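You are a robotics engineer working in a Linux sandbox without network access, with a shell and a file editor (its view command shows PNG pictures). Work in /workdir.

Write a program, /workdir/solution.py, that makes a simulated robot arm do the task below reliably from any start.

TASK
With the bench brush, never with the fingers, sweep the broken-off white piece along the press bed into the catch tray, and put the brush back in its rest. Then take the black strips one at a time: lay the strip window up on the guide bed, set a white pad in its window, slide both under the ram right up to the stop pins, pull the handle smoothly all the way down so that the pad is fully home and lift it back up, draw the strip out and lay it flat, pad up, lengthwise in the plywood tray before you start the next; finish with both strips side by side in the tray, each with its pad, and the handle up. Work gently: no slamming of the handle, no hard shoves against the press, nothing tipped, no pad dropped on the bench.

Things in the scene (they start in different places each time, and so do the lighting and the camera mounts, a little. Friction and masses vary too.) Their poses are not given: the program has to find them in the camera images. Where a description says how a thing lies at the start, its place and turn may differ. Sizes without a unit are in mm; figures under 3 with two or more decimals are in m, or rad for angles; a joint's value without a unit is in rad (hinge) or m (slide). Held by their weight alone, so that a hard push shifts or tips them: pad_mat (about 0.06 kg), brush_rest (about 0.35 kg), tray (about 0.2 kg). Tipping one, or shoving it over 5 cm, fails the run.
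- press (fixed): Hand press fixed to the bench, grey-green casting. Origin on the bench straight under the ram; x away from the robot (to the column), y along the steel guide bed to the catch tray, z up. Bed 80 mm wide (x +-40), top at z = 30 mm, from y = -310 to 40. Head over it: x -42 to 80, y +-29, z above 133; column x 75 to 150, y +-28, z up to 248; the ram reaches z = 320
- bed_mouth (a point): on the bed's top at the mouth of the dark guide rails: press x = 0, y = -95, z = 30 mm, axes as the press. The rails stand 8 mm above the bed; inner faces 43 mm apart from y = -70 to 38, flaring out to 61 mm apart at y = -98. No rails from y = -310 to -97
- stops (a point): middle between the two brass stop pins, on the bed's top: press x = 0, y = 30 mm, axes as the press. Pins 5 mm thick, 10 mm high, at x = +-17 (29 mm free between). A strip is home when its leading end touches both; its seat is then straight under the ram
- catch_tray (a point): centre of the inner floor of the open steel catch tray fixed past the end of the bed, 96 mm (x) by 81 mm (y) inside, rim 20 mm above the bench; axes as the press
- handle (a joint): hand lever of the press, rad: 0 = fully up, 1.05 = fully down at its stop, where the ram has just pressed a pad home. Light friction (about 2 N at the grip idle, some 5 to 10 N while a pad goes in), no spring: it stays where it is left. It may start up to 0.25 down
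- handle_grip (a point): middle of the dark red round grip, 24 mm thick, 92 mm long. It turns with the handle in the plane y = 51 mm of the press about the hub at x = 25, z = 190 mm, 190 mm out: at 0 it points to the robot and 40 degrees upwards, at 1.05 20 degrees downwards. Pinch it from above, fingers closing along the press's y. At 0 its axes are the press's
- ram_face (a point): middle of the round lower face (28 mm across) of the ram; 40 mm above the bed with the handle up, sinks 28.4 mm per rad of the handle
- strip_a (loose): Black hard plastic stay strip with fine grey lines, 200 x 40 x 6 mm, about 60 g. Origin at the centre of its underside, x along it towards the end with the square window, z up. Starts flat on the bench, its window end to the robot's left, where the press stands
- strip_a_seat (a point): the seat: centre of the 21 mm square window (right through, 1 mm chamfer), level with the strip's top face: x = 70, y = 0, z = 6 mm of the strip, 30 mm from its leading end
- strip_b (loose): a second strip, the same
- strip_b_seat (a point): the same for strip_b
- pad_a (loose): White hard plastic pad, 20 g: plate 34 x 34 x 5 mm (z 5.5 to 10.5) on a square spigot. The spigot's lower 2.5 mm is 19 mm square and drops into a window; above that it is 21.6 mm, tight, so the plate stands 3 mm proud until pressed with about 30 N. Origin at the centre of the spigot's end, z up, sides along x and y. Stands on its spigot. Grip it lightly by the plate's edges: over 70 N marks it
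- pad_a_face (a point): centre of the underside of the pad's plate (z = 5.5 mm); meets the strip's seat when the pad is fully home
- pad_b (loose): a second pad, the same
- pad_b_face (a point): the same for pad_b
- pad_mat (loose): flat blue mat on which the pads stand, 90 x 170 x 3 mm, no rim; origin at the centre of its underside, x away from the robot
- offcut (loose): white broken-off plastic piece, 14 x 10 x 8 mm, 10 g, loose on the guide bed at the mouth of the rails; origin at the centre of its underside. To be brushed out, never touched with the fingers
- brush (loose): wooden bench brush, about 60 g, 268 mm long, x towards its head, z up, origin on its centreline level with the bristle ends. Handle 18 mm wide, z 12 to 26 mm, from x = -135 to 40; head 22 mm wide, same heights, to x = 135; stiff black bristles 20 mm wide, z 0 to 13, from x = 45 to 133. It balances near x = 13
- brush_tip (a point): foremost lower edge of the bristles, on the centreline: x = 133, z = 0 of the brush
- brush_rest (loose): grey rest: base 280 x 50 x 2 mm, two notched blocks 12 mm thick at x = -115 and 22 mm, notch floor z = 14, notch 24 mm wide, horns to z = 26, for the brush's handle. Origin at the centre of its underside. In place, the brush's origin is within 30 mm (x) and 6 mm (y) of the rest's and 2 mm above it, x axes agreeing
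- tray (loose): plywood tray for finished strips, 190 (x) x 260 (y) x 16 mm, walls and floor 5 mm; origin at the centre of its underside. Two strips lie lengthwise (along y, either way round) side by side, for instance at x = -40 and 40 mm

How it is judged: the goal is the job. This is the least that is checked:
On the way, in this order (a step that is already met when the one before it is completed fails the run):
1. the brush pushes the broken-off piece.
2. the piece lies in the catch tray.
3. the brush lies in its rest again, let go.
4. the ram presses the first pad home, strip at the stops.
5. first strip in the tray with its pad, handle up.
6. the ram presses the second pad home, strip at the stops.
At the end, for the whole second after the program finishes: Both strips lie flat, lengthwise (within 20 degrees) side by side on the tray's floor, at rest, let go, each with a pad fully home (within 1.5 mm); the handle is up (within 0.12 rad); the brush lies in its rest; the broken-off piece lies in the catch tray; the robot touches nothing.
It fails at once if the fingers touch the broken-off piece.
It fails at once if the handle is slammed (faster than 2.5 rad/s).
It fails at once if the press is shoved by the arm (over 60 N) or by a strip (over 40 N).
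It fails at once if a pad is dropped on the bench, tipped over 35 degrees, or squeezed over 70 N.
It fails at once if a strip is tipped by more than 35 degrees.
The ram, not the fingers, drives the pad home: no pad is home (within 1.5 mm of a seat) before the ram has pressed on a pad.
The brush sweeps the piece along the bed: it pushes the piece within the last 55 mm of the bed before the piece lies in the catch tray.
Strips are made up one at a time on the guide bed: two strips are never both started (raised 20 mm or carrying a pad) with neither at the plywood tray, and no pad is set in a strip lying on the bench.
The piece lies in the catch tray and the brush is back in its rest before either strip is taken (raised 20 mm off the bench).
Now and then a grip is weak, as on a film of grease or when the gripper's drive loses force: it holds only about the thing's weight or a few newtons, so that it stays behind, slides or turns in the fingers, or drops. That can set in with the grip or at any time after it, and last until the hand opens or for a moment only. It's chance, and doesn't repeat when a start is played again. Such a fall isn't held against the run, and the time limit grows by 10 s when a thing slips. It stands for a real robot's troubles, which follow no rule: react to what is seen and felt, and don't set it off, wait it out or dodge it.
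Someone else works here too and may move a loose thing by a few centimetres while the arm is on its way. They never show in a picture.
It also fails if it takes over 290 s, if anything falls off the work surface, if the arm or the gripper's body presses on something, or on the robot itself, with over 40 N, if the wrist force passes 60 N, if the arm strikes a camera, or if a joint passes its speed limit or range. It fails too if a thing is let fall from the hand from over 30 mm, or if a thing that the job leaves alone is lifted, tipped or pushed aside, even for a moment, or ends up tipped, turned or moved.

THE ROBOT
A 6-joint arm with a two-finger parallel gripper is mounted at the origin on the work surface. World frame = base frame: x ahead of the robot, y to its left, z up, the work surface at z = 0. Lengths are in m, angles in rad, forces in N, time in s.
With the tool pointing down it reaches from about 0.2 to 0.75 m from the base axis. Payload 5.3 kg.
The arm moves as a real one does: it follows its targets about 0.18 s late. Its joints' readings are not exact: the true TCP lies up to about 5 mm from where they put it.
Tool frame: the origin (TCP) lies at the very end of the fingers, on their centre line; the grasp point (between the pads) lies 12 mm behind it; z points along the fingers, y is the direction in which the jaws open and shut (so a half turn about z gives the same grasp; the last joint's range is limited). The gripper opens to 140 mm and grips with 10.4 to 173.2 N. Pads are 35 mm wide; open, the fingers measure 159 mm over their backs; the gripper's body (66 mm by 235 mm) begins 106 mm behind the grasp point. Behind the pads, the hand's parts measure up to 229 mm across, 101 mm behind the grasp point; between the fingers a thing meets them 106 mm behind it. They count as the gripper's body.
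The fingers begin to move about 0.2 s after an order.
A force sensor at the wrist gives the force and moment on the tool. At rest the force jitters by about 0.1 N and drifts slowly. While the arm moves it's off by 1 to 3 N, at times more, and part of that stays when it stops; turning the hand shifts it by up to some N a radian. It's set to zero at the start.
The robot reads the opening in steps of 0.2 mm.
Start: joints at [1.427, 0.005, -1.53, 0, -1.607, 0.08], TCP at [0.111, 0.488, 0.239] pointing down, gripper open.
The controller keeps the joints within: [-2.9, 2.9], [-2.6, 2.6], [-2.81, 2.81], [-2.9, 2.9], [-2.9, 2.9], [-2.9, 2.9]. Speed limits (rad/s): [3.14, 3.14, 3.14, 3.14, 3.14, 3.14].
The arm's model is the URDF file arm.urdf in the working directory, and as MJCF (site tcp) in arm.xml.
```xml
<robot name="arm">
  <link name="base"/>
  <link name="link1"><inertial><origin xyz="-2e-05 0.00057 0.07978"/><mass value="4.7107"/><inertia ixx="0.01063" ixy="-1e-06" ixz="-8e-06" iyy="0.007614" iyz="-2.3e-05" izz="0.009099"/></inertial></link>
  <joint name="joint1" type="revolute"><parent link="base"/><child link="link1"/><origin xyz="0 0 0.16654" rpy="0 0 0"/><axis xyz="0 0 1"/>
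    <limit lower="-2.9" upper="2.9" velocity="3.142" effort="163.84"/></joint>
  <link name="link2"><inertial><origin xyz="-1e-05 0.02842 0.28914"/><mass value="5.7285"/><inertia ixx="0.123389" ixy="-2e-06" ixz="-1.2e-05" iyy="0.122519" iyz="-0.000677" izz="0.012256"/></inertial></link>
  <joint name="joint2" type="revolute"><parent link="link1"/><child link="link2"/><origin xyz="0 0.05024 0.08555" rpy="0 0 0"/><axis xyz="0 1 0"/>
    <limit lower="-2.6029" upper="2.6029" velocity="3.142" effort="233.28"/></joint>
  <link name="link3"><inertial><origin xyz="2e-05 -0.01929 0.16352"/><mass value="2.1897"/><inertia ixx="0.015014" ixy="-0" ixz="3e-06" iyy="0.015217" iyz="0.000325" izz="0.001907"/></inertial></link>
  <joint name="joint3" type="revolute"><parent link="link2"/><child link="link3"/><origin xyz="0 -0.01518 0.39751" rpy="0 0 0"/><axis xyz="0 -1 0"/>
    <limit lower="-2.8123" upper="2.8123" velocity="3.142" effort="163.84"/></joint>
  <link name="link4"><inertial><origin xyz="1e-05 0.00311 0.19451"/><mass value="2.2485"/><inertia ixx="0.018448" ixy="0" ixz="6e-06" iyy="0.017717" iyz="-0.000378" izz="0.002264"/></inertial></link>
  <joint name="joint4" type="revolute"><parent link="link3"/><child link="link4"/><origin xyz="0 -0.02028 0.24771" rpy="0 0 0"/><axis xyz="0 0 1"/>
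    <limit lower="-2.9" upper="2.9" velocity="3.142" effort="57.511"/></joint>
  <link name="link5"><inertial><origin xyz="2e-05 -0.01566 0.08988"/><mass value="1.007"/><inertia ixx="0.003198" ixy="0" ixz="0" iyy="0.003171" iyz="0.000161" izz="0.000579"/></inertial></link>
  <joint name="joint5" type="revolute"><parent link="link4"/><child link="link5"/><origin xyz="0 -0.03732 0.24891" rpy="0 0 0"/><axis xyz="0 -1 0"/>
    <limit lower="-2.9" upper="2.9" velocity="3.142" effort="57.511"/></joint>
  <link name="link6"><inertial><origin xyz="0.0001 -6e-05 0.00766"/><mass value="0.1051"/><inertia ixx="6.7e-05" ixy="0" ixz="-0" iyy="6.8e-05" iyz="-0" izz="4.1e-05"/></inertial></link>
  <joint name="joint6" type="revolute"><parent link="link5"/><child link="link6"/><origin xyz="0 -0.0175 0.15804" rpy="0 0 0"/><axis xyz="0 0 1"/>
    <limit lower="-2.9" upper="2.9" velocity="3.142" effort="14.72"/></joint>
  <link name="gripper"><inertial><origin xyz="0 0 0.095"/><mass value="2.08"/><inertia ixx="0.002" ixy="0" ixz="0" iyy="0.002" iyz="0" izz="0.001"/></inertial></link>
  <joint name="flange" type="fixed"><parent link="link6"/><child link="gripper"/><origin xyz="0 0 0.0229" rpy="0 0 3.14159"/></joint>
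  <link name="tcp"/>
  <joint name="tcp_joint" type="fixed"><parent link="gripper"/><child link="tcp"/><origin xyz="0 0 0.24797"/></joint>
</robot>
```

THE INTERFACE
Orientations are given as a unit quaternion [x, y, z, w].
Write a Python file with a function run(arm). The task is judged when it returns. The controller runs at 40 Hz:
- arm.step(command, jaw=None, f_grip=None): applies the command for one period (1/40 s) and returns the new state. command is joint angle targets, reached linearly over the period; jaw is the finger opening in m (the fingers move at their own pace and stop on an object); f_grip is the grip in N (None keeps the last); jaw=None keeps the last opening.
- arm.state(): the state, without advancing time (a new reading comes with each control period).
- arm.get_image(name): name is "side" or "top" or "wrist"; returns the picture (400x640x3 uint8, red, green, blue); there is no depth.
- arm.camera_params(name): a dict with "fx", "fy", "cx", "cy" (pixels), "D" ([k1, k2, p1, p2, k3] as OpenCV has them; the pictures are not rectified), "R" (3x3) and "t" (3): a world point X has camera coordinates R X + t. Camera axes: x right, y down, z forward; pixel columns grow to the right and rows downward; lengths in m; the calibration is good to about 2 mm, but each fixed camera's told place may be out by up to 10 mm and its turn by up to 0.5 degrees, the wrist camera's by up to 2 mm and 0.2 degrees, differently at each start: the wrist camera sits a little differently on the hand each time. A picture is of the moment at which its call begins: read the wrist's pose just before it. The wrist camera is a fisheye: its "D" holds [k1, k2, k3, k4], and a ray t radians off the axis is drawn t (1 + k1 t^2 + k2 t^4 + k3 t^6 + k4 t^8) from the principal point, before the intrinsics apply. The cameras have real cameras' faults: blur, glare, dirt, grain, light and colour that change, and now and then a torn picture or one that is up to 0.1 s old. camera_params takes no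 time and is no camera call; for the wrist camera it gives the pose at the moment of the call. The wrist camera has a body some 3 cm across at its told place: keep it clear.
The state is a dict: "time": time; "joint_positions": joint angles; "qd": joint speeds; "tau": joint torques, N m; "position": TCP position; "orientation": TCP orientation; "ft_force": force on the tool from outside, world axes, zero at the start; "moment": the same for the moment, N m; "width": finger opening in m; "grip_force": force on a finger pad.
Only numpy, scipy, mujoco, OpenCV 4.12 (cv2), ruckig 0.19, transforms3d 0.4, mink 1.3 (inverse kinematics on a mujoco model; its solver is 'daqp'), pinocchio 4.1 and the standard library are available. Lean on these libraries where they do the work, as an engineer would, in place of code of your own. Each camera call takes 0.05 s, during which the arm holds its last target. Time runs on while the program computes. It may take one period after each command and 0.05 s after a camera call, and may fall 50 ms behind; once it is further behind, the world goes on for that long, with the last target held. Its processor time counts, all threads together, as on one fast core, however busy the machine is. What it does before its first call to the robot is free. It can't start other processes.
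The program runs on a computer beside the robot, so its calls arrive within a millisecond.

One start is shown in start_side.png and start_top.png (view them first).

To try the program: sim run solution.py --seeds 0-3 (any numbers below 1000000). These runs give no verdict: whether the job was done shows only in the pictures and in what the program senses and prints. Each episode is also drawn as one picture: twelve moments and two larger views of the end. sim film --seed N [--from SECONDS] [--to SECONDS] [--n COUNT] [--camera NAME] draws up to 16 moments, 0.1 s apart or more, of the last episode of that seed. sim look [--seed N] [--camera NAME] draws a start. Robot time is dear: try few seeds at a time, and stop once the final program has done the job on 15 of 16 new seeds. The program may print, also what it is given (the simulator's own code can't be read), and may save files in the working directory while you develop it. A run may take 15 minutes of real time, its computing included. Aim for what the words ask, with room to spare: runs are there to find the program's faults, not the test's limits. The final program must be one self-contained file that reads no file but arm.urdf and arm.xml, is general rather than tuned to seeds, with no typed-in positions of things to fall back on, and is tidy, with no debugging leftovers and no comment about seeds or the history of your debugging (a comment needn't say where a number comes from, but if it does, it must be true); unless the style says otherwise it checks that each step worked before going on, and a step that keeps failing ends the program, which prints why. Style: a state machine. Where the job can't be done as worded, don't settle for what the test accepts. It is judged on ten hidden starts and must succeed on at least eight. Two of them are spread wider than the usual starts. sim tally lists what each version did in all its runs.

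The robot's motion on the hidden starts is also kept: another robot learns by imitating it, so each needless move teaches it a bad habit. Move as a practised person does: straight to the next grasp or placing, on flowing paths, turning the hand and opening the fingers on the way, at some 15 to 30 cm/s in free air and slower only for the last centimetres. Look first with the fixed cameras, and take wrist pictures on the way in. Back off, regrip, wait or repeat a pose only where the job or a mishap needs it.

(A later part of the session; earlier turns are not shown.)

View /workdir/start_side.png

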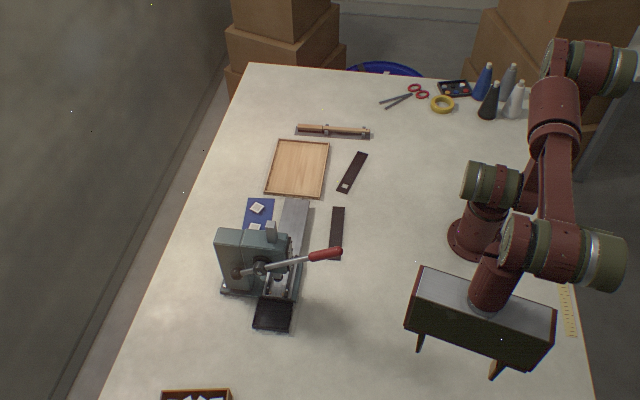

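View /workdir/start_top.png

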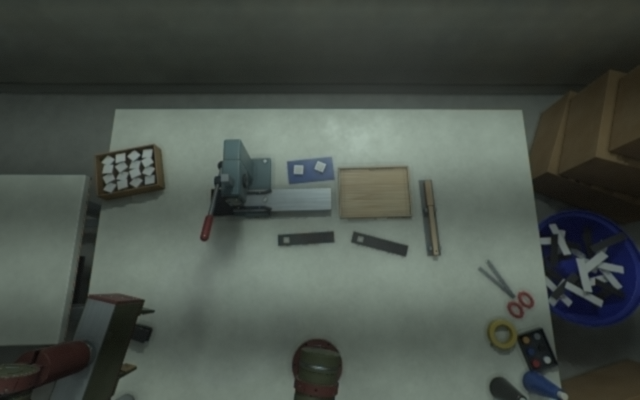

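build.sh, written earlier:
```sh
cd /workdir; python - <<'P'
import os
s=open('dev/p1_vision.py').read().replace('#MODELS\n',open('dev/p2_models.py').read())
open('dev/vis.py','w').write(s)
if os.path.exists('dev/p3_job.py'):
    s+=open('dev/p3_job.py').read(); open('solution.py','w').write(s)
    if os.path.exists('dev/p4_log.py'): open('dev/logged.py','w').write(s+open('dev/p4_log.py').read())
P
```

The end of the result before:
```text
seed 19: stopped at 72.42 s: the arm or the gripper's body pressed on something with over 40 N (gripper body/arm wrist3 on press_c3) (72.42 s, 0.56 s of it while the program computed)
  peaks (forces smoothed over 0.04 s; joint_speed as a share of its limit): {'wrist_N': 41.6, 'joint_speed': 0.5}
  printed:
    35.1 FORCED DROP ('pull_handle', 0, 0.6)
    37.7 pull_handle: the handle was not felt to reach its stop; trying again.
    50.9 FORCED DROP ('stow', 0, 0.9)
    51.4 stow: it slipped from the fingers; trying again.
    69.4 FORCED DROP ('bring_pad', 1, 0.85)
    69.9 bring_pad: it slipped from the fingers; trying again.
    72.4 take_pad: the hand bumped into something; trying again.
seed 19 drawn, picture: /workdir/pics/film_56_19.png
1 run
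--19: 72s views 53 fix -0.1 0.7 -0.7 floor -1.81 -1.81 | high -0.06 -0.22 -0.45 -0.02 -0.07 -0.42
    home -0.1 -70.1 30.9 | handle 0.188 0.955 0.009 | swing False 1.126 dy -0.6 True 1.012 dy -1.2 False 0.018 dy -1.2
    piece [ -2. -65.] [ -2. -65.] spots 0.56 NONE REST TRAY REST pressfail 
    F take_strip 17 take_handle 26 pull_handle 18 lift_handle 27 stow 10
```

```bash
cd /workdir && python dev/log.py 19 | awk '$1>69' | cut -c1-150; python dev/tk.py 19 71.5 72.5 3; python dev/log.py 19 | grep "press True" | tail -1;  python dev/tk.py 19 34.9 38.0 6
```

```text
 69.42 ** FORCED DROP ('bring_pad', 1, 0.85)
 69.89 ** bring_pad: it slipped from the fingers; trying again.
 69.89 == recover
 71.52   view 52 ()
 71.52     find TRAY NONE ['0.05/0.06', '0.05/0.06', '0.06/0.05', '0.05/0.05']
 71.52     find MAT ('(699.1 35.6 -1.8 y-11.83 p-0.00)', 's1.00 v0.66 sc0.47')
 71.52     find REST NONE ['0.00/0.00', '0.00/0.00', '0.00/0.00', '0.00/0.00']
 71.52     find PAD ('(561.5 195.1 28.2 y88.48 p-0.00)', 's0.77 v1.00 sc0.13')
 71.52     find PAD ('(561.5 195.2 28.2 y88.58 p-0.00)', 's0.77 v1.00 sc0.22')
 71.52     find PAD ('(561.5 195.2 28.2 y88.58 p-0.00)', 's0.77 v1.00 sc0.17')
 71.52 == take_pad
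 72.41 ** take_pad: the hand bumped into something; trying again.
71.52 recover [553.6  76.9 148.2] [87.6  0.0] err [-0.2  0.0  0.2] F [ 0.1  0.1 -0.3] w 49.9 g 0.0
71.76 take_pad [553.7  77.9 147.6] [87.9  0.0] err [-0.4 -1.0  0.7] F [ 0.2  0.2 -0.2] w 49.9 g 0.0
71.83 take_pad [554.2  82.1 145.1] [89.2  0.0] err [-1.0 -4.0  3.2] F [ 0.7 -1.3 -0.4] w 49.9 g 0.0
71.91 take_pad [555.1  90.8 140.1] [92.0  0.0] err [-1.4 -8.1  7.0] F [-0.6 -2.3  1.3] w 52.1 g 0.0
71.98 take_pad [556.5 103.7 132.6] [96.1  0.0] err [ -0.7 -12.4  10.3] F [ 0.0 -2.0  1.9] w 60.9 g 0.0
72.06 take_pad [558.4 120.3 122.9] [101.4   0.0] err [ -1.0 -16.5  12.8] F [ 0.5 -0.8  1.2] w 62.9 g 0.0
72.13 take_pad [560.3 138.3 112.4] [107.1   0.0] err [ -1.1 -18.6  14.0] F [ 0.6 -0.5  1.4] w 63.1 g 0.0
72.21 take_pad [562.3 155.7 102.2] [112.6   0.0] err [ -1.9 -18.6  13.1] F [ 0.3 -1.9 -0.0] w 63.3 g 0.0
72.28 take_pad [563.8 170.2  92.6] [117.2   0.0] err [ -2.6 -16.2  11.7] F [ 0.7  0.6 -0.7] w 63.3 g 0.0
72.36 take_pad [565.0 180.5  82.0] [120.4   0.0] err [ -2.0 -11.6  12.6] F [1.2 1.0 0.1] w 63.3 g 0.0
 26.93     press True (556.9 289.2 -1.8 y-2.76 p-0.00) ['SCR 1.00', 'PRE 0.97'] sc 0.35
34.91 pull_han [406.0 346.8 233.0] [-2.8 -6.9] err [ 3.3 -0.4 10.7] F [ 4.5 -2.6  0.6] w 23.7 g 24.0
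35.06 pull_han [402.3 347.0 213.0] [ -2.8 -13.2] err [ 2.0 -0.5 11.4] F [ 4.1 -3.9  1.0] w 23.7 g 24.0
35.21 pull_han [400.7 347.0 192.7] [ -2.8 -19.6] err [ 0.5 -0.6 11.6] F [ 3.2 -3.1  1.8] w 23.7 g 24.0
35.36 pull_han [401.4 346.9 172.3] [ -2.8 -25.9] err [-1.1 -0.5 11.6] F [-0.3 -1.0  0.0] w 25.0 g 0.0
35.51 pull_han [404.2 346.8 152.2] [ -2.8 -32.2] err [-3.1 -0.4 10.5] F [-0.5  0.2  0.4] w 26.7 g 0.0
35.66 pull_han [407.6 346.6 138.2] [ -2.8 -36.7] err [-2.8 -1.3  5.9] F [-2.5 -2.8 -0.3] w 23.0 g 23.9
35.81 pull_han [408.7 346.5 134.0] [ -2.8 -38.1] err [-1.6 -1.4  1.6] F [ 0.7 -3.8 -0.8] w 23.0 g 24.0
35.96 pull_han [409.7 346.4 131.0] [ -2.8 -39.1] err [-1.5 -1.3  1.0] F [-2.4 -5.6  0.8] w 23.0 g 24.0
36.11 pull_han [410.7 346.2 127.9] [ -2.8 -40.1] err [-1.5 -1.2  1.0] F [-3.2 -4.8 -0.0] w 23.0 g 24.0
36.26 pull_han [411.7 346.0 124.9] [ -2.8 -41.0] err [-1.4 -1.1  1.1] F [-2.8 -4.4  0.6] w 23.0 g 24.0
36.41 pull_han [412.8 345.8 121.9] [ -2.8 -42.0] err [-1.4 -1.0  1.2] F [-2.4 -4.4 -0.0] w 23.0 g 24.0
36.56 pull_han [413.9 345.6 118.9] [ -2.8 -43.0] err [-1.4 -1.0  1.2] F [-2.8 -4.4 -0.2] w 23.0 g 24.0
36.71 pull_han [415.1 345.5 115.9] [ -2.8 -44.0] err [-1.4 -0.9  1.2] F [-2.4 -4.6 -0.2] w 23.0 g 24.0
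36.86 pull_han [416.3 345.3 113.0] [ -2.8 -45.0] err [-1.3 -0.9  1.1] F [-2.7 -4.6 -0.1] w 23.0 g 24.0
37.01 pull_han [417.6 345.1 110.1] [ -2.8 -46.0] err [-1.3 -0.8  1.1] F [-2.8 -4.4  0.1] w 23.0 g 24.0
37.16 pull_han [418.9 345.0 107.2] [ -2.8 -47.0] err [-1.2 -0.8  1.0] F [-2.6 -4.2  0.0] w 23.0 g 24.0
37.31 pull_han [420.3 344.8 104.3] [ -2.8 -48.0] err [-1.2 -0.6  1.2] F [-6.2 -5.5  3.5] w 23.0 g 24.0
37.46 pull_han [421.6 344.5 101.4] [ -2.8 -49.0] err [-1.1 -0.4  1.6] F [-8.6 -5.9  6.0] w 23.0 g 24.0
37.61 pull_han [422.8 344.2  98.8] [ -2.8 -49.9] err [-1.0 -0.3  1.6] F [-5.1 -5.2  4.4] w 23.0 g 24.0
37.76 pull_han [422.8 344.1  98.6] [ -2.8 -50.0] err [-0.2 -0.2  0.1] F [ 0.5 -3.0  0.3] w 23.0 g 24.0
37.91 pull_han [422.8 344.1  98.6] [ -2.8 -50.0] err [ 0.0 -0.3 -0.4] F [-0.5 -3.8  0.5] w 23.0 g 24.0
```

```bash
cd /workdir && cat > /tmp/e.py <<'EOF'
import sys;sys.path.insert(0,'/workdir/dev');from ed import edit
edit('p3_job.py',
'''            options.insert(0, options.pop''','''            if self.astray and max(rooms) < -6 * MM:
                raise Mishap("there is no room for the hand")
            options.insert(0, options.pop''',
('        grasps = [frame(0, 0, PAD_GRASP_HEIGHT, yaw)','        hand = self.reach_for(pad'),
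'''        grasps = [frame(0, 0, PAD_GRASP_HEIGHT, ahead - k * QUARTER) for k in range(3 if self.astray else 2)]
        if self.astray:     # hard by the bed it may have to be pinched askew or off centre; the fingers square it up
            grasps = [grasp @ frame(yaw=skew) @ frame(x * MM)
                      for skew in (0, 0.3, -0.3, 0.6, -0.6) for x in (0, 8, -8) for grasp in grasps]
''')
EOF
python /tmp/e.py; sh dev/build.sh; sed -n 1,480p dev/p3_job.py | sed -n '255,480p'
```

```bash
cd /workdir && sed -n '481,830p' dev/p3_job.py
```

```bash
cd /workdir && sed -n '831,$p' dev/p3_job.py; awk 'length>120{print FILENAME": "FNR": "length}' solution.py; python -m pyflakes solution.py 2>&1 | head
```

```text
    def fixed_look(self, name, count=1):
        """A fixed camera's picture; the median of several is rid of grain and tears."""
        if self.strokes:
            self.tick(3)
        images = [self.arm.get_image(name) for _ in range(count)]
        return View(images[0] if count == 1 else np.sort(images, 0)[count // 2], self.arm.camera_params(name))

    def calibrate_wrist(self):
        """Find how the wrist camera sits from where it sees the open fingers."""
        offsets = []
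        for _ in range(3):
            view = self.look()
            view.clear[:] = 1
            fit = view.fit(OPEN_FINGERS, view.hand, (2 * MM, 2 * MM, 2 * MM, 0, 0, 0))
            if fit.support > 0.6:
                offsets.append(between(view.hand, fit.pose)[:3, 3])
        if offsets:
            self.camera_fix = frame(*np.median(offsets, 0))


# ---------------------------------------------------------------- the scene

BED = 0.030
PRESS_HEAD = [(-46, 80, -29, 29, 133, 248), (-14, 14, -14, 14, 60, 320)]
PRESS_TALL = PRESS_HEAD + [(75, 150, -28, 28, 0, 248), (-170, 90, 39, 63, 150, 355)]
PRESS_RAILS = [(18, 39, -98, 38, 30, 38), (-39, -18, -98, 38, 30, 38)]
PRESS_SOLIDS = [(-40, 40, -310, 40, 0, 30), (-55, 165, -90, 40, 0, 15), (-50, 50, 40, 126, 0, 20),
                (21, 39, -98, 38, 30, 38), (-39, -21, -98, 38, 30, 38)]
TRAY_SOLIDS = [(-95, 95, -130, 130, 0, 5), (-95, -90, -130, 130, 0, 16), (90, 95, -130, 130, 0, 16),
               (-95, 95, -130, -125, 0, 16), (-95, 95, 125, 130, 0, 16)]
REST_SOLIDS = [(-140, 140, -25, 25, 0, 2), (-121, -109, -22, 22, 0, 14), (16, 28, -22, 22, 0, 14)]
ON_PLANE = (0.01, 0.01, 0, 0.1, 0, 0)


class Thing:
    """Something on the bench: its edge model, its boxes (mm), and where it was last seen."""

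    def __init__(self, model, solids, pose, width=None):
        self.model, self.solids, self.pose, self.width = model, solids, pose, width
        self.placed = None      # where the hand left it: more exact than a picture, unless it has been moved

    def heights(self, points):
        """How high the thing's low boxes stand above its origin over each point; -inf beside them."""
        x, y, _ = apply(np.linalg.inv(level(self.pose)), points).T / MM
        tops = [np.where((x >= x0) & (x <= x1) & (y >= y0) & (y <= y1), top * MM, -np.inf)
                for x0, x1, y0, y1, _, top in self.solids if top < 50]
        return np.max(tops, 0)


def hand_spheres(opening):
    """Centres (hand frame) and radii of spheres round the fingers, the body and the camera."""
    half = opening / MM / 2
    spheres = [(x, side * (half + out), z, 0) for x in (-17, 0, 17) for side in (-1, 1)
               for out, z in ((0, 0), (10, 0), (11, 12), (12, 28))]
    spheres += [(x, y, z, 10) for x in (-33, 33) for y in range(-117, 118, 26) for z in (115, 160, 205)]
    spheres = np.array(spheres + [(83, 18, 207, 26)]) * MM
    return spheres[:, :3], spheres[:, 3]


def clearance(hand, opening, things):
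    """The least room between the hand and those boxes of the things that stand above its fingertips."""
    centres, radii = hand_spheres(opening)
    room = np.inf
    for thing in things:
        local = apply(between(thing.pose, hand), centres)
        for box in np.array(thing.solids) * MM:
            if thing.pose[2, 3] + box[5] > hand[2, 3] + 2.5 * MM:
                low = box[0::2] - (0, 0, box[4] == 0)      # there is no way under a box that stands on the bench
                outside = np.maximum(low - local, local - box[1::2])
                distance = np.linalg.norm(np.maximum(outside, 0), axis=1) + np.minimum(outside.max(1), 0)
                room = min(room, (distance - radii).min())
    return room


def handle_frame(press, angle):
    """The lever's frame: origin at the hub, the grip along -x."""
    return press @ frame(0.025, 0.051, 0.190, 0, np.radians(40) - angle)


def bright_spots(picture):
    """How far each cell of a 1 mm plan view stands out as a spot the size of the broken-off piece."""
    return cv2.GaussianBlur(cv2.morphologyEx(cv2.GaussianBlur(picture, (0, 0), 1.2), cv2.MORPH_TOPHAT,
                                             np.ones((23, 23))), (0, 0), 3)


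# ---------------------------------------------------------------- the job

TRAVEL_HEIGHT, LOOK_HEIGHT, CARRY_HEIGHT = 0.085, 0.046, 0.047
DOWN = (0.0, 0.0, -1.0)
BRUSH_GRASP = frame(-0.012, 0, 0.010, 0, -0.31)     # near its balance, leaning clear of the press
STRIP_GRASP_HEIGHT = 0.8 * MM
STRIP_TAIL = -0.075         # where a strip is held to reach the stops with the camera clear of the head
PAD_GRASP_HEIGHT = 4.2 * MM
SPIGOT_DROP = 2.5 * MM      # how far a pad drops into a window by its own weight
PAD_SEATED = frame(0.070, 0, 0.0035)                # a pad set in a window, in the strip's frame
PROBES = [(x * MM, y * MM) for x, y in ((-0.6, 0), (-2.2, 0), (1.0, 0), (-0.6, 1.6), (-0.6, -1.6))]     # tries for the window
STRIP_LAID = frame(0, -0.215, BED, QUARTER)         # in the press's frame
STRIP_HOME = frame(0, -0.070, BED, QUARTER)
HANDLE_GRASP = frame(-0.190, 0, 0, 0, -0.44) @ frame(z=-0.015)
HANDLE_STOP, HANDLE_RADIUS = 1.05, 0.190
MAX_TRIES = 4


class Job:
    """The state machine: each state is a method that does one step, checks it and returns the next."""

    def __init__(self, robot):
        self.robot = robot
        self.floor = 0.0            # the bench's height as the joints read it
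        self.press_seen_near = False
        self.sweeps, self.swept = 0, False
        self.strip = self.pad = None
        self.stage = None           # of the present strip: bare, loaded or pressed
        self.stowed = []
        self.target = None          # the loose thing being fetched or carried
        self.held = None            # its pose in the hand frame
        self.astray = False         # after a mishap it may sit askew in the fingers
        self.pad_gauged = False     # whether it is known how high the held pad sits in the fingers
        self.handle_angle = 0.0
        self.lever = None           # the press's frame, corrected to suit the handle
        self.retake = self.survey   # the state that takes the present thing afresh

    def run(self):
        state, failures = self.survey, Counter()
        while state is not None:
            try:
                state = state()
            except (Mishap, Redo) as trouble:
                step = state.__name__, len(self.stowed)
                failures[step] += 1
                if failures[step] >= MAX_TRIES:
                    print(f"Stopped: {state.__name__} keeps failing: {trouble}.")
                    return
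                print(f"{state.__name__}: {trouble}; trying again.")
                if isinstance(trouble, Redo):
                    state = trouble.state
                elif self.held is None or self.robot.held_width is None or trouble.take_afresh or failures[step] > 1:
                    state = self.recover
                self.robot.steady()
        print("Done: the bed is swept and both strips lie in the tray with their pads pressed home.")

    # ------------------------------------------------------------ knowing where things are

    def others(self, *left_out):
        things = [self.press, self.tray, self.mat, self.rest, self.brush, *self.strips, *self.pads]
        return [thing for thing in things if thing not in left_out]

    def in_press(self, pose):
        return between(self.press.pose, pose)[:3, 3]

    def settle(self, thing, pose):
        """The pose with the height and pitch at which the thing would lie there."""
        pose = level(pose, self.floor)
        if thing in (self.tray, self.mat, self.rest):
            return pose
        under = [other for other in (self.press, self.tray, self.mat, self.rest, *self.strips) if other is not thing]
        x = np.arange(thing.solids[0][0], thing.solids[0][1] + 1, 2.0) * MM
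        if thing.model is PAD:
            x = np.zeros(1)
        line = apply(pose, np.outer(x, (1, 0, 0)))
        ground = np.max([other.heights(line) + other.pose[2, 3] - self.floor for other in under] + [0 * x], 0)
        balance = 0.0
        if thing is self.brush:     # its handle is 12 mm above its bristle ends
            ground, balance = ground - 0.012 * (x < 0.045), 0.013
        slopes = np.linspace(-0.3, 0.3, 121)
        rests = (ground - np.outer(slopes, x - balance)).max(1)
        best = np.argmin(rests + 1e-4 * np.abs(slopes))
        return pose @ frame(z=rests[best] - slopes[best] * balance, pitch=-np.arctan(slopes[best]))

    def find(self, view, thing, guess, reach=0.05, turn=20):
        """A good fit of the thing near a guess, or None."""
        angles = turns(45, 7.5) if thing.model is PAD else turns(turn, 2.5)
        cell = 3 * MM if thing in (self.tray, self.mat) or reach > 0.07 else 2 * MM
        for twin in self.others(thing):
            if thing.width and twin.width == thing.width:
                view.hide(twin.pose, np.add(twin.solids[0], (-3, 3, -3, 3, 0, 0)))
        if thing.model is PADDED_STRIP:
            for box in PRESS_HEAD + PRESS_RAILS:
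                view.hide(self.press.pose, box)
        least_seen = 0.6 if thing.model is PAD else 0.2
        freedom = (0.01, 0.01, 3 * MM, 0.1, 0, 0) if thing is self.tray else ON_PLANE   # the tray is wide: its scale tells
        if not view.fisheye:
            models = [(thing.model, 0.6)]
        elif thing is self.brush:
            models = [(BRUSH, 0.75), (BRUSH_ASTRAY, 0.6)][int(gap(guess, self.rest.pose) > 0.04):]
        else:
            models = [(thing.model, 0.6), (thing.model.either_way(), 0.6)]

        def fitted(model, pose):
            fit = view.fit(model, self.settle(thing, pose), freedom)
            fit = view.fit(model, self.settle(thing, fit.pose), freedom, (2, 2) if freedom[2] else (2,))
            return fit._replace(pose=level(fit.pose, self.floor)) if freedom[2] else fit

        for model, enough in models:
            (score, pose), = view.search(model, guess, reach, angles, cell)
            if score < (0.0 if view.fisheye else 0.3):
                continue
            fit = fitted(model, pose)
            if fit.support < 0.85 and view.fisheye:     # it may have caught a shadow's edge
                others = [guess, fit.pose @ frame(y=3 * MM), fit.pose @ frame(y=-3 * MM)]
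                fit = max(fit, *(fitted(model, other) for other in others),
                          key=lambda rival: rival.support * min(rival.seen / (fit.seen + 1e-6), 1.0))
            if fit.support > enough and fit.seen > least_seen:
                return fit
        return None

    def locate(self, view, thing, riders=(), **limits):
        """Update a thing's pose from a picture, and with it the riders that lie on it."""
        fit = self.find(view, thing, thing.pose if thing.placed is None else thing.placed, **limits)
        if fit is None:
            return False
        for rider in riders:
            if np.isfinite(thing.heights(rider.pose[None, :3, 3])[0]):
                rider.pose = fit.pose @ between(thing.pose, rider.pose)
        unmoved = thing.placed is not None and span(pose_vector(fit.pose) - pose_vector(thing.placed)) < 7 * MM
        thing.pose = self.settle(thing, thing.placed) if unmoved else fit.pose
        return True

    def locate_press(self, view):
        """Update the press from the rails' two screws, which shadows do not shift; its edges help with its turn."""
        pose = self.press.pose
        if not self.press_seen_near:
            pose = view.search(PRESS_ROUGH, pose, 0.03, [0.0], 2.5 * MM)[0][1]
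        screws = SCREWS.about(BETWEEN_SCREWS)
        score, guess = view.search(screws, pose @ frame(*BETWEEN_SCREWS), (0.010, 0.014), [0.0], 0.7 * MM)[0]
        anchor = view.fit(screws, guess, (MM, MM, 0, 0.03, 0, 0), (1.5, 1.5))
```

```text
        edges = view.fit(PRESS_NEAR.about(BETWEEN_SCREWS), anchor.pose, (0, 0, 0, 0.005, 0, 0), (2, 2))
        found = score > 0.12 and anchor.support > 0.75 and edges.support > 0.4
        if found:
            yaw = np.mean([heading(pose), heading(anchor.pose), heading(edges.pose)])
            self.press.pose = frame(*anchor.pose[:3, 3], yaw) @ frame(*-BETWEEN_SCREWS)
        return found

    def align_fixed_cameras(self):
        """Carry the first close sight of the press over to what the fixed cameras saw."""
        self.press_seen_near = True
        shift = frame(*(self.press.pose - self.press_from_top)[:2, 3])
        for thing in (self.tray, self.mat, *self.strips, *self.pads):
            thing.pose = shift @ thing.pose
        guess = frame(*self.press_from_side[:3, 3], heading(self.press.pose))
        self.press_from_side = self.side_at_start.fit(PRESS_FROM_SIDE, guess, (0.01, 0.01, 0, 0, 0, 0), (3, 2)).pose

    def brush_in_rest(self):
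        offset = between(self.rest.pose, self.brush.pose)
        return abs(offset[0, 3]) < 0.02 and abs(offset[1, 3]) < 5 * MM and abs(heading(offset)) < 0.06

    def lies_true(self, strip):
        """Whether a strip lies flat and lengthwise on the bed."""
        offset = between(self.press.pose @ STRIP_LAID, strip.pose)
        return abs(offset[1, 3]) < 0.010 and abs(offset[2, 3]) < MM and abs(heading(offset)) < 0.1

    def set_floor(self, height):
        for thing in self.others():
            thing.pose = raised(thing.pose, height - self.floor)
        self.floor = height

    def read_handle(self):
        """The handle's angle: where along its arc the side camera sees the red grip."""
        angles = np.arange(-0.2, 1.3, 0.01)
        grip = np.outer(np.linspace(-0.225, -0.155, 8), (1, 0, 0))
        arc = np.array([apply(handle_frame(self.press_from_side, angle), grip) for angle in angles])
        for _ in range(3):
            view = self.robot.fixed_look("side")
            redness = view.sample(view.channel("red"), view.project(arc)).mean(1)
            redness -= np.median(redness)
            peak = np.argmax(redness)
            if redness[peak] > 3:
                weight = np.clip(redness - redness[peak] / 2, 0, None) * (np.abs(angles - angles[peak]) < 0.15)
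                return np.average(angles, weights=weight)
            self.robot.wait(0.15)
        raise Mishap("the side camera does not show the handle")

    def piece_in_catch_tray(self):
        """Whether the side camera sees a bright spot in the catch tray that was not there at the start."""
        xs, ys = np.arange(-70, 71) * MM, np.arange(20, 161) * MM
        now, before = (view.plan("light", self.press_from_side @ frame(z=0.008), xs, ys)[0]
                       for view in (self.robot.fixed_look("side"), self.side_at_start))
        change = now / np.median(now[:, -10:]) - before / np.median(before[:, -10:])
        return bright_spots(change)[26:-26, 18:-40].max() > 0.12

    def find_piece(self, view, anywhere):
        """The broken-off piece's (x, y) in the press's frame, or None. It is sought at the mouth or all along the lane."""
        middle, reach = (-0.065, (0.014, 0.045)) if anywhere else (-0.080, (0.010, 0.020))
        guess = self.press.pose @ frame(0, middle, BED)
        score, pose = max((view.search(model, guess, reach, turns(90, 15)[1:], MM)[0] for model in (PIECE, PIECE_IN_GLARE)),
                          key=lambda found: found[0])
        return tuple(self.in_press(pose)[:2]) if score > 0.13 else None

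    def find_grip(self, view):
        """How far along the press's y the red grip lies from where it is expected, or None."""
        xs, ys = np.arange(-222, -154, 2) * MM, np.arange(-26, 27) * MM
        picture, clear = view.plan("red", handle_frame(self.lever, self.handle_angle), xs, ys)
        redness = np.median(picture, 0)
        redness -= np.percentile(redness, 20)
        weight = np.clip(redness / max(redness.max(), 1e-6) - 0.3, 0, 0.3) * clear.all(0)
        return np.average(ys, weights=weight) if redness.max() > 2 and 15 < weight.sum() / 0.3 < 32 else None

    def window_end_in_place(self, view):
        """Check on the strip on the bed when the hand hides all but its window end."""
        expected = self.strip.pose @ frame(0.085)
        fit = view.fit(STRIP_NOSE, expected, (3 * MM, 3 * MM, 0, 0.01, 0, 0), (6, 4, 2))
        return fit.support > 0.55 and gap(fit.pose, expected) < 6 * MM

    def confirm(self, test):
        """Whether a test passes on one of the next few wrist pictures."""
        for _ in range(3):
            if test(self.robot.look()):
                return True
            self.robot.wait(0.1)
        return False

    # ------------------------------------------------------------ fetching and carrying

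    def holding_at(self, pose):
        """The hand frame that puts the held thing at a pose."""
        return pose @ np.linalg.inv(self.held)

    def travel(self, hand, speed, blend):
        """Go to a hand frame, swinging wide of the press's head if the straight way is tight."""
        robot = self.robot
        start, end = robot.goal, pose_vector(hand)
        tall = [Thing(None, PRESS_TALL, self.press.pose)]
        way = [frame(*(start + share * (end - start))) for share in np.linspace(0, 1, 13)]
        room = [clearance(pose, 0.06, tall) for pose in way]
        if min(room) < min(room[0], room[-1], 0.02) - 2 * MM:
            tight = way[np.argmin(room)]
            away = (tight - self.press.pose)[:2, 3]
            robot.go(frame(*away * (0.05 - min(room)) / np.linalg.norm(away)) @ tight, speed, blend)
            blend = 0.06
        robot.go(hand, speed, blend)

    def close_in(self, aim, observe, tolerance=4 * MM, rough=False):
        """Come down to aim(), taking wrist pictures on the way in.

        A picture may be stale or torn, so the hand goes by one only if it agrees with what was
        expected or with the picture before. If the place is known only roughly, it steers early too.
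        """
        robot = self.robot
        last = aim()
        robot.go(last, NEAR, 0.045)
        if rough:
            robot.arrive_over(0.010)
            if observe(robot.look()):
                last = aim()
                robot.go(last, 0.15)
        for _ in range(9):
            robot.arrive_over(0.3 * tolerance)
            if not observe(robot.look()):
                robot.wait(0.075)
                continue
            hand = aim()
            if span(pose_vector(hand) - pose_vector(last)) < tolerance:
                correction = span(pose_vector(hand) - robot.goal)
                robot.go(hand, 0.15)
                if correction < 2 * tolerance:
                    return
            last = hand
        raise Mishap("the wrist camera gives no steady sight of the place")

    def reach_for(self, thing, grasps, opening, observe, height=TRAVEL_HEIGHT):
        """Bring the open fingers over the first of the grasps that has room; returns its hand frame."""
        robot = self.robot
        self.target, self.held = thing, None
        options = []
        for grasp in grasps:
            skew = thing.width * (abs(np.cos(heading(grasp))) + abs(np.sin(heading(grasp))) - 1)
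            options += [(grasp, width + skew) for width in (opening, thing.width + 8 * MM)]

        def aim():
            rooms = []
            for grasp, width in options:
                rooms.append(min(clearance(thing.pose @ grasp, jaws, self.others(thing))
                                 for jaws in (width, thing.width + 6 * MM)))
                if rooms[-1] > 4 * MM:
                    break
            if self.astray and max(rooms) < -6 * MM:
                raise Mishap("there is no room for the hand")
            options.insert(0, options.pop(int(np.argmax(rooms))))
            hand, robot.opening = thing.pose @ options[0][0], options[0][1]
            return at_height(hand, max(self.floor + LOOK_HEIGHT, hand[2, 3] + 0.012))

        over = aim()
        self.travel(at_height(over, max(self.floor + height, over[2, 3])), FREE, 0.04)
        self.close_in(aim, observe, rough=not self.press_seen_near)
        return thing.pose @ options[0][0]

    def creep_down_to(self, hand, leeway=4 * MM):
        """Feel the way down to a grasp on a thing that lies astray, perhaps hard by another."""
        robot = self.robot
        robot.finish(MM)
        if robot.feel(DOWN, robot.goal[2] - hand[2, 3], 0.018):
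            if robot.goal[2] > hand[2, 3] + leeway:
                raise Mishap("a finger came down on something")
            robot.go(raised(robot.goal_frame, STRIP_GRASP_HEIGHT), NEAR)

    def take(self, force):
        """Grip the target; the fingers centre it and square it up."""
        may_lean = self.astray and self.target in self.strips
        self.robot.grip(self.target.width, force, 9 * MM if may_lean else 3 * MM)
        self.target.placed = None
        x, _, z = between(self.robot.hand, self.target.pose)[:3, 3]
        self.held = frame(x, 0, z, 0, pitch_of(self.target.pose) - pitch_of(self.robot.hand))

    def hide_held(self, view):
        view.hide(view.hand @ self.held, np.add(self.target.solids[0], (-3, 3, -2, 2, 0, 0)))

    def check_grip(self, view, limit=0.07):
        """Update where a held brush or strip sits in the fingers, then leave it out of the view.

        Raises Mishap if it has turned by more than the limit.
        """
        expected = view.hand @ self.held
        pivot = between(expected, view.hand)[:3, 3]
        model = self.target.model.about(pivot)
        freedom = (3 * MM, 0.5 * MM, 0, 0, 0.02, 0)
        guess = expected @ frame(*pivot)
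        fit = view.fit(model, guess, freedom, (6, 3, 2))
        if fit.support < 0.8:
            guesses = [guess @ frame(pitch=tilt) for tilt in (0.12, 0.24, -0.12)]
            guesses.append(view.search(model, guess, (0.04, 0.0), [0.0], 2 * MM)[0][1])
            rival = max((view.fit(model, other, freedom, (3, 2)) for other in guesses), key=lambda fit: fit.support)
            if rival.support > max(fit.support + 0.15, 0.8):
                fit = rival
        if fit.support > 0.7:
            change = between(expected, fit.pose @ frame(*-pivot))
            if abs(pitch_of(change)) > (0.2 if self.astray else limit):
                self.robot.brake()
                raise Mishap("it has turned in the fingers", take_afresh=True)
            self.held = self.held @ frame(change[0, 3])
        self.hide_held(view)

    def draw_back(self):
        """If the held thing reaches in under the press's head, pull it back along the bed."""
        robot = self.robot
        x, y, z = self.in_press(robot.goal_frame @ self.held @ frame(self.target.solids[0][1] * MM))
        if abs(x) < 0.025 and y > -0.025 and z > BED - 0.01:
            back = -self.press.pose[:3, 1]
            robot.go(raised(robot.goal_frame, 2 * MM), NEAR)
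            robot.go(frame(*back * (y + 0.050)) @ robot.goal_frame, 0.16, 1.5 * MM)
            robot.go(frame(*back * 0.055) @ raised(robot.goal_frame, 0.012), 0.16, 0.03)

    def carry(self, pose):
        """Lift the held thing and take it, low over the bench, to above a pose."""
        robot = self.robot
        self.draw_back()
        now = robot.goal_frame @ self.held
        height = self.floor + CARRY_HEIGHT + 0.012 * self.astray
        if now[2, 3] < height - 6 * MM:
            robot.go(self.holding_at(level(now, height)), 0.15)
            blend = 0.024
        else:
            blend = 0.05
        self.travel(self.holding_at(at_height(pose, height)), CARRY, blend)
        while self.target.model is not PAD and span(robot.goal - robot.pose) > 0.2:
            robot.wait(0.45)
            self.check_grip(robot.look(), 0.17)     # pictures at speed show only large turns surely

    def set_down(self, pose, early, speed=TOUCH):
        """Lower the held thing to a pose until it is felt to rest; returns how far above the pose that is."""
        robot = self.robot
        early, late = (0.020, 0.020) if self.astray else (early, 5 * MM)
        robot.go(raised(self.holding_at(pose), early), 0.07)
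        robot.feel(DOWN, early + late, 0.012 if self.astray else speed)
        self.target.pose = robot.hand @ self.held
        high = self.target.pose[2, 3] - pose[2, 3]
        if high > early + 3 * MM:
            robot.go(raised(robot.goal_frame, 0.012), NEAR)
            self.astray = self.target.model is not PAD
            raise Mishap("it came to rest too high")
        return high

    def let_go(self, opening, height):
        self.robot.release(opening)
        self.held, self.astray = None, False
        self.robot.go(at_height(self.robot.goal_frame, self.floor + height), 0.2)

    # ------------------------------------------------------------ states: looking and sweeping

    def survey(self):
        robot = self.robot
        top, side = robot.fixed_look("top", 3), robot.fixed_look("side", 3)
        self.side_at_start = side

        def refined(view, model, found, least):
            if found[-1][0] < least:
                raise Redo("the fixed cameras do not show everything", self.survey)
            return [view.fit(model, pose, ON_PLANE, (2, 1.5)).pose for _, pose in found]

        def in_reach(view, model, angles, count=1, yaw=0.0):
            reach = (0.58, 0.3) if yaw else (0.3, 0.58)
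            found = view.search(model, frame(0.5, 0, 0, yaw), reach, angles, 4.5 * MM, count, 0.11)
            return refined(view, model, found, 0.12)

        def near(view, model, guess, reach, angles, count=1):
            return refined(view, model, view.search(model, guess, reach, angles, 3 * MM, count, 0.04), 0.05)

        rough, = in_reach(side, PRESS_LOW, turns(24, 3))
        self.press_from_side, = near(side, PRESS_FROM_SIDE, rough, 0.02, turns(6, 1))
        self.press_from_top, = near(top, PRESS_FROM_TOP, self.press_from_side, 0.04, turns(4, 1))
        yaw = (heading(self.press_from_top) + heading(self.press_from_side)) / 2
        self.press = Thing(PRESS_NEAR, PRESS_SOLIDS + PRESS_TALL, frame(*self.press_from_top[:3, 3], yaw))
        self.tray = Thing(TRAY, TRAY_SOLIDS, *in_reach(top, TRAY, turns(45, 3)))
        self.mat = Thing(MAT, [(-45, 45, -85, 85, 0, 3)], *in_reach(top, MAT, turns(60, 6)))
        self.rest = Thing(REST, REST_SOLIDS, *in_reach(top, BRUSH, turns(60, 3)))
        self.brush = Thing(BRUSH, [(-135, 135, -11, 11, 0, 26)], raised(self.rest.pose, 2 * MM), 0.018)
        self.strips = [Thing(STRIP, [(-100, 100, -20, 20, 0, 6)], pose, 0.040)
                       for pose in in_reach(top, STRIP, turns(60, 4), 2, QUARTER)]
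        self.pads = [Thing(PAD, [(-17, 17, -17, 17, 0, 10.5)], pose, 0.034)
                     for pose in near(top, PAD, raised(self.mat.pose, 3 * MM), (0.04, 0.08), turns(45, 10), 2)]
        robot.calibrate_wrist()
        return self.take_brush

    def take_brush(self):
        self.retake = self.take_brush

        def observe(view):
            if gap(self.brush.pose, self.rest.pose) < 0.04:
                self.locate(view, self.rest, [self.brush])
            return self.locate(view, self.brush)

        hand = self.reach_for(self.brush, [BRUSH_GRASP], 0.040, observe)
        self.astray = not self.brush_in_rest()
        if self.astray:     # it gets a true grip only out of its rest, so it goes there first
            self.creep_down_to(raised(hand, -2 * MM), 0.012)
        else:
            self.robot.go(hand, NEAR)
        self.take(22)
        return self.return_brush if self.swept or self.astray else self.sweep

    def sweep(self):
        robot = self.robot
        piece = [0.0, -0.085]       # the mouth of the rails, unless the piece is seen

        def brush_with_tip_at(x, y, rise=0.0):
            return self.press.pose @ frame(x, y - 0.133, BED + rise, QUARTER)

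        def start(rise=0.0):
            return brush_with_tip_at(0.0, -0.125, rise)

        def observe(view):
            self.check_grip(view)
            if not self.locate_press(view):
                return False
            piece[:] = self.find_piece(view, self.sweeps > 0) or piece
            return True

        self.carry(start())
        self.close_in(lambda: self.holding_at(start(0.013)), observe, 2.5 * MM, not self.press_seen_near)
        if not self.press_seen_near:
            self.align_fixed_cameras()
        rise = self.set_down(start(), 4 * MM, 0.012) + 0.3 * MM
        if rise < -3.5 * MM:
            raise Mishap("the bristles were not felt to meet the bed", take_afresh=True)
        self.sweeps += 1
        aside = np.clip(piece[0], -8 * MM, 8 * MM) if abs(piece[0]) > 3 * MM else 0.0
        robot.go(self.holding_at(brush_with_tip_at(0.0, 0.052, rise)), 0.09)
        robot.go(self.holding_at(brush_with_tip_at(aside, 0.052, rise)), NEAR)
        while span(robot.goal - robot.pose) > 2 * MM:
            robot.tick()
            if aside and self.in_press(robot.hand @ self.held @ frame(0.133))[1] > min(piece[1] - 0.008, -0.020):
                robot.go(self.holding_at(brush_with_tip_at(0.0, 0.052, rise)), 0.025)     # steer it between the pins
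                aside = 0.0
            if np.dot(robot.force, self.press.pose[:3, 1]) < -14:
                robot.back_off()
                raise Redo("the brush met resistance", self.sweep)
        self.draw_back()
        for _ in range(4):
            robot.wait(0.2)
            if self.piece_in_catch_tray():
                self.swept = True
                return self.return_brush
        raise Redo("the piece is not in the catch tray", self.sweep)

    def return_brush(self):
        def home():
            return raised(self.rest.pose, 2 * MM)
```

```text

        def observe(view):
            self.check_grip(view)
            return self.locate(view, self.rest)

        def lies_in_rest(view):
            return (self.locate(view, self.rest, reach=0.015, turn=5) and self.locate(view, self.brush, reach=0.03)
                    and self.brush_in_rest())

        self.carry(home())
        self.close_in(lambda: self.holding_at(raised(home(), 0.020 + 0.020 * self.astray)), observe, 2 * MM)
        self.set_down(home(), 2.5 * MM, 0.012)
        self.let_go(0.040, TRAVEL_HEIGHT)
        if not self.confirm(lies_in_rest):
            raise Mishap("the brush does not lie in its rest")
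        return self.next_strip if self.swept else self.take_brush

    # ------------------------------------------------------------ states: making up a strip

    def next_strip(self):
        waiting = [strip for strip in self.strips if strip not in self.stowed]
        if not waiting:
            self.robot.finish()
            self.robot.wait(0.2)
            return None
        self.strip = min(waiting, key=lambda strip: gap(strip.pose, self.robot.hand))
        self.stage, self.pad = "bare", None
        return self.take_strip

    def take_strip(self):
        """Take the present strip wherever it lies: as near its middle as there is room, or by its tail to slide it."""
        robot, strip = self.robot, self.strip
        self.retake = self.take_strip
        places = [STRIP_TAIL] if self.stage == "loaded" else list(np.linspace(0, STRIP_TAIL, 6))
        if self.astray and self.stage != "loaded":
            places += [0.015, 0.030, 0.045, 0.060]
        astride = self.stage == "loaded" and gap(robot.goal_frame, strip.pose @ PAD_SEATED) < 0.01
        hand = self.reach_for(strip, [frame(x, 0, STRIP_GRASP_HEIGHT) for x in places], 0.056,
                              lambda view: self.locate(view, strip), LOOK_HEIGHT if astride else TRAVEL_HEIGHT)
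        if self.astray:
            self.creep_down_to(raised(hand, -3 * MM), 6.5 * MM)
        elif hand[2, 3] < self.floor + 2 * MM:      # the fingertips feel for the bench, whose height is read inexactly
            robot.go(raised(hand, 3 * MM), NEAR)
            if not robot.feel(DOWN, 0.010) or robot.goal[2] > self.floor + 5.5 * MM:
                raise Mishap("the bench was not felt beside the strip")
            self.set_floor(robot.goal[2])
            robot.go(raised(robot.goal_frame, STRIP_GRASP_HEIGHT), NEAR)
        else:
            robot.go(raised(hand, 1.5 * MM), NEAR)
            if robot.feel(DOWN, 1.1 * MM):
                robot.go(raised(robot.goal_frame, STRIP_GRASP_HEIGHT), NEAR)
        self.take(15 if self.stage == "loaded" else 40)
        return {"bare": self.lay_strip, "loaded": self.slide_in, "pressed": self.stow}[self.stage]

    def lay_strip(self):
        strip, place = self.strip, self.press.pose @ STRIP_LAID

        def lies_on_bed(view):
            fit = self.find(view, strip, strip.pose, 0.02, 10)
            if fit is None or gap(fit.pose, place) > 0.01:
                return False
            along = np.clip(between(strip.pose, fit.pose)[0, 3], -MM, MM)   # the fingers fix all but this
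            strip.pose = strip.placed = strip.pose @ frame(along)
            return True

        self.carry(place)
        self.robot.finish(0.06)
        self.check_grip(self.robot.look())
        self.robot.finish(0.02)
        self.set_down(place, 3 * MM)
        strip.pose = self.settle(strip, strip.pose)
        self.let_go(0.054, TRAVEL_HEIGHT)
        if not self.confirm(lies_on_bed):
            raise Mishap("the strip does not lie on the bed")
        return self.take_pad

    def take_pad(self):
        robot, self.retake = self.robot, self.take_pad
        pad = self.pad = self.pad or min(self.pads, key=lambda pad: gap(pad.pose, self.strip.pose @ PAD_SEATED))
        ahead = QUARTER * round(heading(between(pad.pose, self.strip.pose)) / QUARTER)

        def observe(view):
            if gap(pad.pose, self.mat.pose) < 0.1:
                self.locate(view, self.mat, self.pads)
            return self.locate(view, pad)

        grasps = [frame(0, 0, PAD_GRASP_HEIGHT, ahead - k * QUARTER) for k in range(3 if self.astray else 2)]
        if self.astray:     # hard by the bed it may have to be pinched askew or off centre; the fingers square it up
            grasps = [grasp @ frame(yaw=skew) @ frame(x * MM)
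                      for skew in (0, 0.3, -0.3, 0.6, -0.6) for x in (0, 8, -8) for grasp in grasps]
        hand = self.reach_for(pad, grasps, 0.050, observe)
        if self.astray:
            self.creep_down_to(hand)
        else:
            robot.go(hand, NEAR)
        self.take(20)
        self.pad_gauged = not self.astray
        if self.astray:
            view = robot.look()
            fit = view.fit(PAD, view.hand @ self.held, (3 * MM, 0.5 * MM, 0, 0, 0, 0), (6, 3, 2))
            if fit.support > 0.6:
                self.held[0, 3] = between(view.hand, fit.pose)[0, 3]
            self.astray = False
        return self.bring_pad

    def bring_pad(self):
        robot, seat = self.robot, self.strip.pose @ PAD_SEATED

        def strip_is_there(view):
            self.hide_held(view)
            return self.window_end_in_place(view)

        self.carry(seat)
        robot.go(self.holding_at(raised(seat, 9 * MM) @ frame(*PROBES[0])), NEAR, 0.045)
        robot.arrive_over(0.5 * MM)
        if self.strip.placed is not None and not self.confirm(strip_is_there):
            raise Redo("the strip is not where it was laid", self.find_strip_again)
        return self.set_pad if self.pad_gauged else self.gauge_pad

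    def set_pad(self):
        """Lower the pad into the window; if it stays up on the strip, try round about."""
        robot, pad, seat = self.robot, self.pad, self.strip.pose @ PAD_SEATED

        def is_seated(view):
            self.locate_press(view)
            fit = view.fit(PAD, pad.pose, (2 * MM, 2 * MM, 0, 0.1, 0, 0))
            return fit.support > 0.5 and gap(fit.pose, pad.pose) < 3 * MM

        for spot in PROBES:
            high = self.set_down(seat @ frame(*spot), 5.5 * MM, 0.007)
            if high < -0.9 * MM:
                raise Mishap("the pad has slid up in the fingers", take_afresh=True)
            if high < SPIGOT_DROP / 2:
                break
            robot.go(raised(robot.goal_frame, 3.5 * MM), NEAR)
            robot.finish()
            if abs(high - SPIGOT_DROP) > 0.7 * MM:
                raise Redo("the pad has slid down in the fingers", self.gauge_pad)
        else:
            raise Redo("the pad does not go into the window", self.find_strip_again)
        self.let_go(0.056, LOOK_HEIGHT)
        if not self.confirm(is_seated):
            raise Mishap("the pad does not sit in the window")
        self.pads.remove(pad)
        self.stage, self.strip.model = "loaded", PADDED_STRIP
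        return self.take_strip

    def gauge_pad(self):
        """Touch the pad on the strip beside the window to learn how high it now sits in the fingers."""
        robot = self.robot
        top = self.strip.pose @ PAD_SEATED @ frame(-6 * MM, 0, SPIGOT_DROP)
        self.held = raised(self.held, -self.set_down(top, 7 * MM, 0.010))
        if -self.held[2, 3] < SPIGOT_DROP:
            raise Mishap("the pad has slid up in the fingers", take_afresh=True)
        self.pad_gauged = True
        robot.go(raised(robot.goal_frame, 3 * MM), NEAR)
        robot.finish()
        return self.set_pad

    def find_strip_again(self):
        """Carry the pad back along the strip until the window shows, and find the strip afresh."""
        robot, strip = self.robot, self.strip
        robot.go(raised(robot.goal_frame, 0.010), NEAR)

        def observe(view):
            self.hide_held(view)
            return self.locate(view, strip)

        strip.placed = None
        self.close_in(lambda: self.holding_at(strip.pose @ frame(-0.020, 0, 0.030)), observe, 1.5 * MM)
        return self.bring_pad

    def slide_in(self):
        robot = self.robot
        forward = self.press.pose[:3, 1]
        _, y, _ = self.in_press(robot.goal_frame @ self.held)
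        home = self.press.pose @ STRIP_HOME
        early = 6 * MM
        robot.go(self.holding_at(home @ frame(min(y - STRIP_HOME[1, 3], -early), 0, MM)), NEAR)
        robot.zero_force()
        robot.yielding = np.diag([0.0, 1.0, 1.0])
        robot.go(self.holding_at(home @ frame(-early, 0, MM)), 0.13, 3 * MM)
        felt = robot.feel(forward, early + 5 * MM, 0.009, 5)
        robot.yielding = None
        reached = level(robot.hand @ self.held, self.floor + BED)
        at_stops = felt and between(home, reached)[0, 3] > -3 * MM
        self.strip.pose = self.strip.placed = home if at_stops else reached
        robot.release(0.056)
        self.held, self.astray = None, False
        if not at_stops:
            self.strip.placed = None
            robot.go(at_height(robot.goal_frame, self.floor + LOOK_HEIGHT), NEAR)
            raise Redo("the strip was not felt to reach the stops", self.take_strip)
        return self.take_handle

    # ------------------------------------------------------------ states: the handle

    def beside_handle(self):
        """A hand frame from which both the handle and the bed are in free reach."""
        return self.press.pose @ frame(-0.125, -0.030, 0.378, 0, 0.2)

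    def grip_angle(self):
        """The handle's angle going by the pitch of the hand that holds it."""
        return pitch_of(handle_frame(np.eye(4), 0.0) @ HANDLE_GRASP) - pitch_of(self.robot.hand)

    def swing(self, angle, speed, blend=np.inf):
        start, self.handle_angle = self.handle_angle, angle
        self.robot.follow(lambda share: handle_frame(self.lever, start + share * (angle - start)) @ HANDLE_GRASP,
                          abs(angle - start) * HANDLE_RADIUS, speed, blend)

    def swing_to_stop(self, way, firm, most):
        """Run the swing (way 1 is down, -1 up); halt and return True at a hard stop.

        A pad going in resists more and more too, but slowly. So a firm force counts only if it
        has risen steeply; at the most force the swing ends in any case.
        """
        robot, record = self.robot, []
        while robot.strokes:
            robot.tick()
            angle = self.grip_angle()
            force = way * np.dot(robot.force, handle_frame(self.lever, angle)[:3, 2])
            before = next((then for at, then in reversed(record) if way * (angle - at) > 0.015), force)
            record.append((angle, force))
            if force > most or (force > firm and force - before > 9):
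                robot.halt()
                self.handle_angle = angle
                return True
        return False

    def leave_handle(self):
        robot = self.robot
        robot.yielding = None
        robot.release(0.060)
        clear = robot.goal_frame @ frame(z=0.075)
        robot.go(clear, 0.2)
        beside = self.beside_handle()
        if clear[2, 3] < beside[2, 3] - 0.03:
            robot.go(frame(*apply(self.press.pose, (-0.24, 0.051, 0.378)), heading(beside)), FREE, 0.02)
        robot.go(beside, FREE, 0.04)

    def take_handle(self):
        robot = self.robot
        self.retake, self.target = self.take_handle, None
        self.lever = self.press.pose
        robot.opening = 0.060
        if self.in_press(robot.goal_frame)[1] < -0.1:
            robot.go(frame(*self.press.pose[:3, :3] @ (0, -0.015, 0.045)) @ robot.goal_frame, 0.2)
        self.travel(self.beside_handle(), FREE, 0.03)
        self.handle_angle = np.clip(self.read_handle(), 0.0, HANDLE_STOP)

        def grasp():
            return handle_frame(self.lever, self.handle_angle) @ HANDLE_GRASP

        def observe(view):
            offset = self.find_grip(view)
            self.lever = self.lever @ frame(y=offset or 0.0)
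            return offset is not None

        robot.go(at_height(grasp() @ frame(z=0.045), self.beside_handle()[2, 3]), FREE, 0.06)
        robot.finish(0.03)
        self.close_in(lambda: grasp() @ frame(z=0.045), observe, 2.5 * MM)
        robot.go(grasp(), NEAR)
        robot.finish(MM)
        robot.zero_force()
        robot.yielding = np.diag([0.0, 1.0, 0.0])
        robot.grip(0.024, 11)       # lightly at first, while the hand centres itself
        robot.grip_force = 24
        along = np.linalg.inv(HANDLE_GRASP)[:3, 0]
        robot.yielding = robot.yielding + np.outer(along, along)
        if self.stage == "pressed":
            self.swing(0.02, 0.16)
            return self.lift_handle
        return self.pull_handle

    def pull_handle(self):
        if self.handle_angle < 0.90:
            self.swing(0.90, 0.14)
        self.swing(HANDLE_STOP + 0.08, 0.022, 0.012)
        if not self.swing_to_stop(1, 14, 24):
            raise Mishap("the handle was not felt to reach its stop")
        if self.handle_angle > HANDLE_STOP - 0.07:
            self.stage = "pressed"
            self.swing(self.handle_angle - (HANDLE_STOP - 0.045), 0.16)
        else:
            self.swing(0.02, 0.16)
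        return self.lift_handle

    def lift_handle(self):
        self.swing_to_stop(-1, 8, 12)
        self.leave_handle()
        self.robot.finish(0.05)
        if self.read_handle() > 0.09:
            raise Redo("the handle is not up", self.take_handle)
        if self.stage != "pressed":
            raise Redo("the handle stopped short", self.take_strip)
        return self.take_strip

    # ------------------------------------------------------------ states: stowing, and mishaps

    def stow(self):
        strip, tray = self.strip, self.tray
        if self.stowed:
            side = -np.sign(between(tray.pose, self.stowed[0].pose)[0, 3])
        else:
            side = 1.0

        def slot():
            return tray.pose @ frame(side * 0.039, 0, 0.005, QUARTER)

        def observe(view):
            self.check_grip(view)
            return self.locate(view, tray, self.stowed)

        def lies_in_tray(view):
            if not self.locate(view, strip, reach=0.03, turn=10):
                return False
            corners = apply(between(tray.pose, strip.pose), box_points(strip.solids[0]))
            pad = view.fit(PAD, strip.pose @ frame(0.070, 0, 0.0005), (MM, MM, 0, 0.05, 0, 0))
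            return (np.abs(corners[:, :2]).max(0) < (0.090, 0.125)).all() and pad.support > 0.5

        self.carry(slot())
        self.close_in(lambda: self.holding_at(raised(slot(), 0.020 + 0.015 * self.astray)), observe, 6 * MM)
        self.set_down(slot(), 2.5 * MM)
        self.let_go(0.054, TRAVEL_HEIGHT)
        if not self.confirm(lies_in_tray):
            raise Mishap("the strip does not lie in the tray with its pad")
        self.stowed.append(strip)
        return self.next_strip

    def recover(self):
        """Put down what is still held, back off, and find the thing again."""
        robot, thing = self.robot, self.target
        if thing is None:
            if self.in_press(robot.goal_frame)[1] > 0:
                self.leave_handle()
                robot.finish()
            return self.retake
        if self.held is not None:
            thing.pose = robot.hand @ self.held
            if robot.held_width is not None:
                robot.grip_force = 11
                robot.feel(DOWN, max(thing.pose[2, 3] - self.settle(thing, thing.pose)[2, 3], 0) + 0.012, 0.015, 4)
            self.held = None
        robot.release(thing.width + 0.016)
        if robot.goal[2] < self.floor + 0.14:
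            robot.go(at_height(robot.goal_frame, self.floor + 0.10), 0.2)
            robot.go(level(robot.goal_frame, self.floor + 0.15) @ frame(-0.06), 0.2, 0.03)
        robot.finish()
        robot.wait(0.2)
        for look in (robot.look, robot.look, lambda: robot.fixed_look("top"), lambda: robot.fixed_look("side")):
            view = look()
            if view.fisheye:
                for support, riders in ((self.tray, self.stowed), (self.mat, ()), (self.rest, ())):
                    self.locate(view, support, riders, reach=0.03, turn=10)
            fits = [self.find(view, thing, level(thing.pose, self.floor + z), 0.13, 45) for z in (0, BED / 2, BED)]
            if any(fits):
                thing.pose = max(filter(None, fits), key=lambda fit: fit.support * fit.seen).pose
                self.astray = not (thing in self.strips and self.lies_true(thing))
                return self.retake
        raise Mishap("it is nowhere to be seen")


def run(arm):
    Job(Robot(arm)).run()
solution.py: 356: 125
solution.py: 493: 121
solution.py: 706: 126
solution.py: 791: 123
solution.py: 892: 123
solution.py: 895: 124
```

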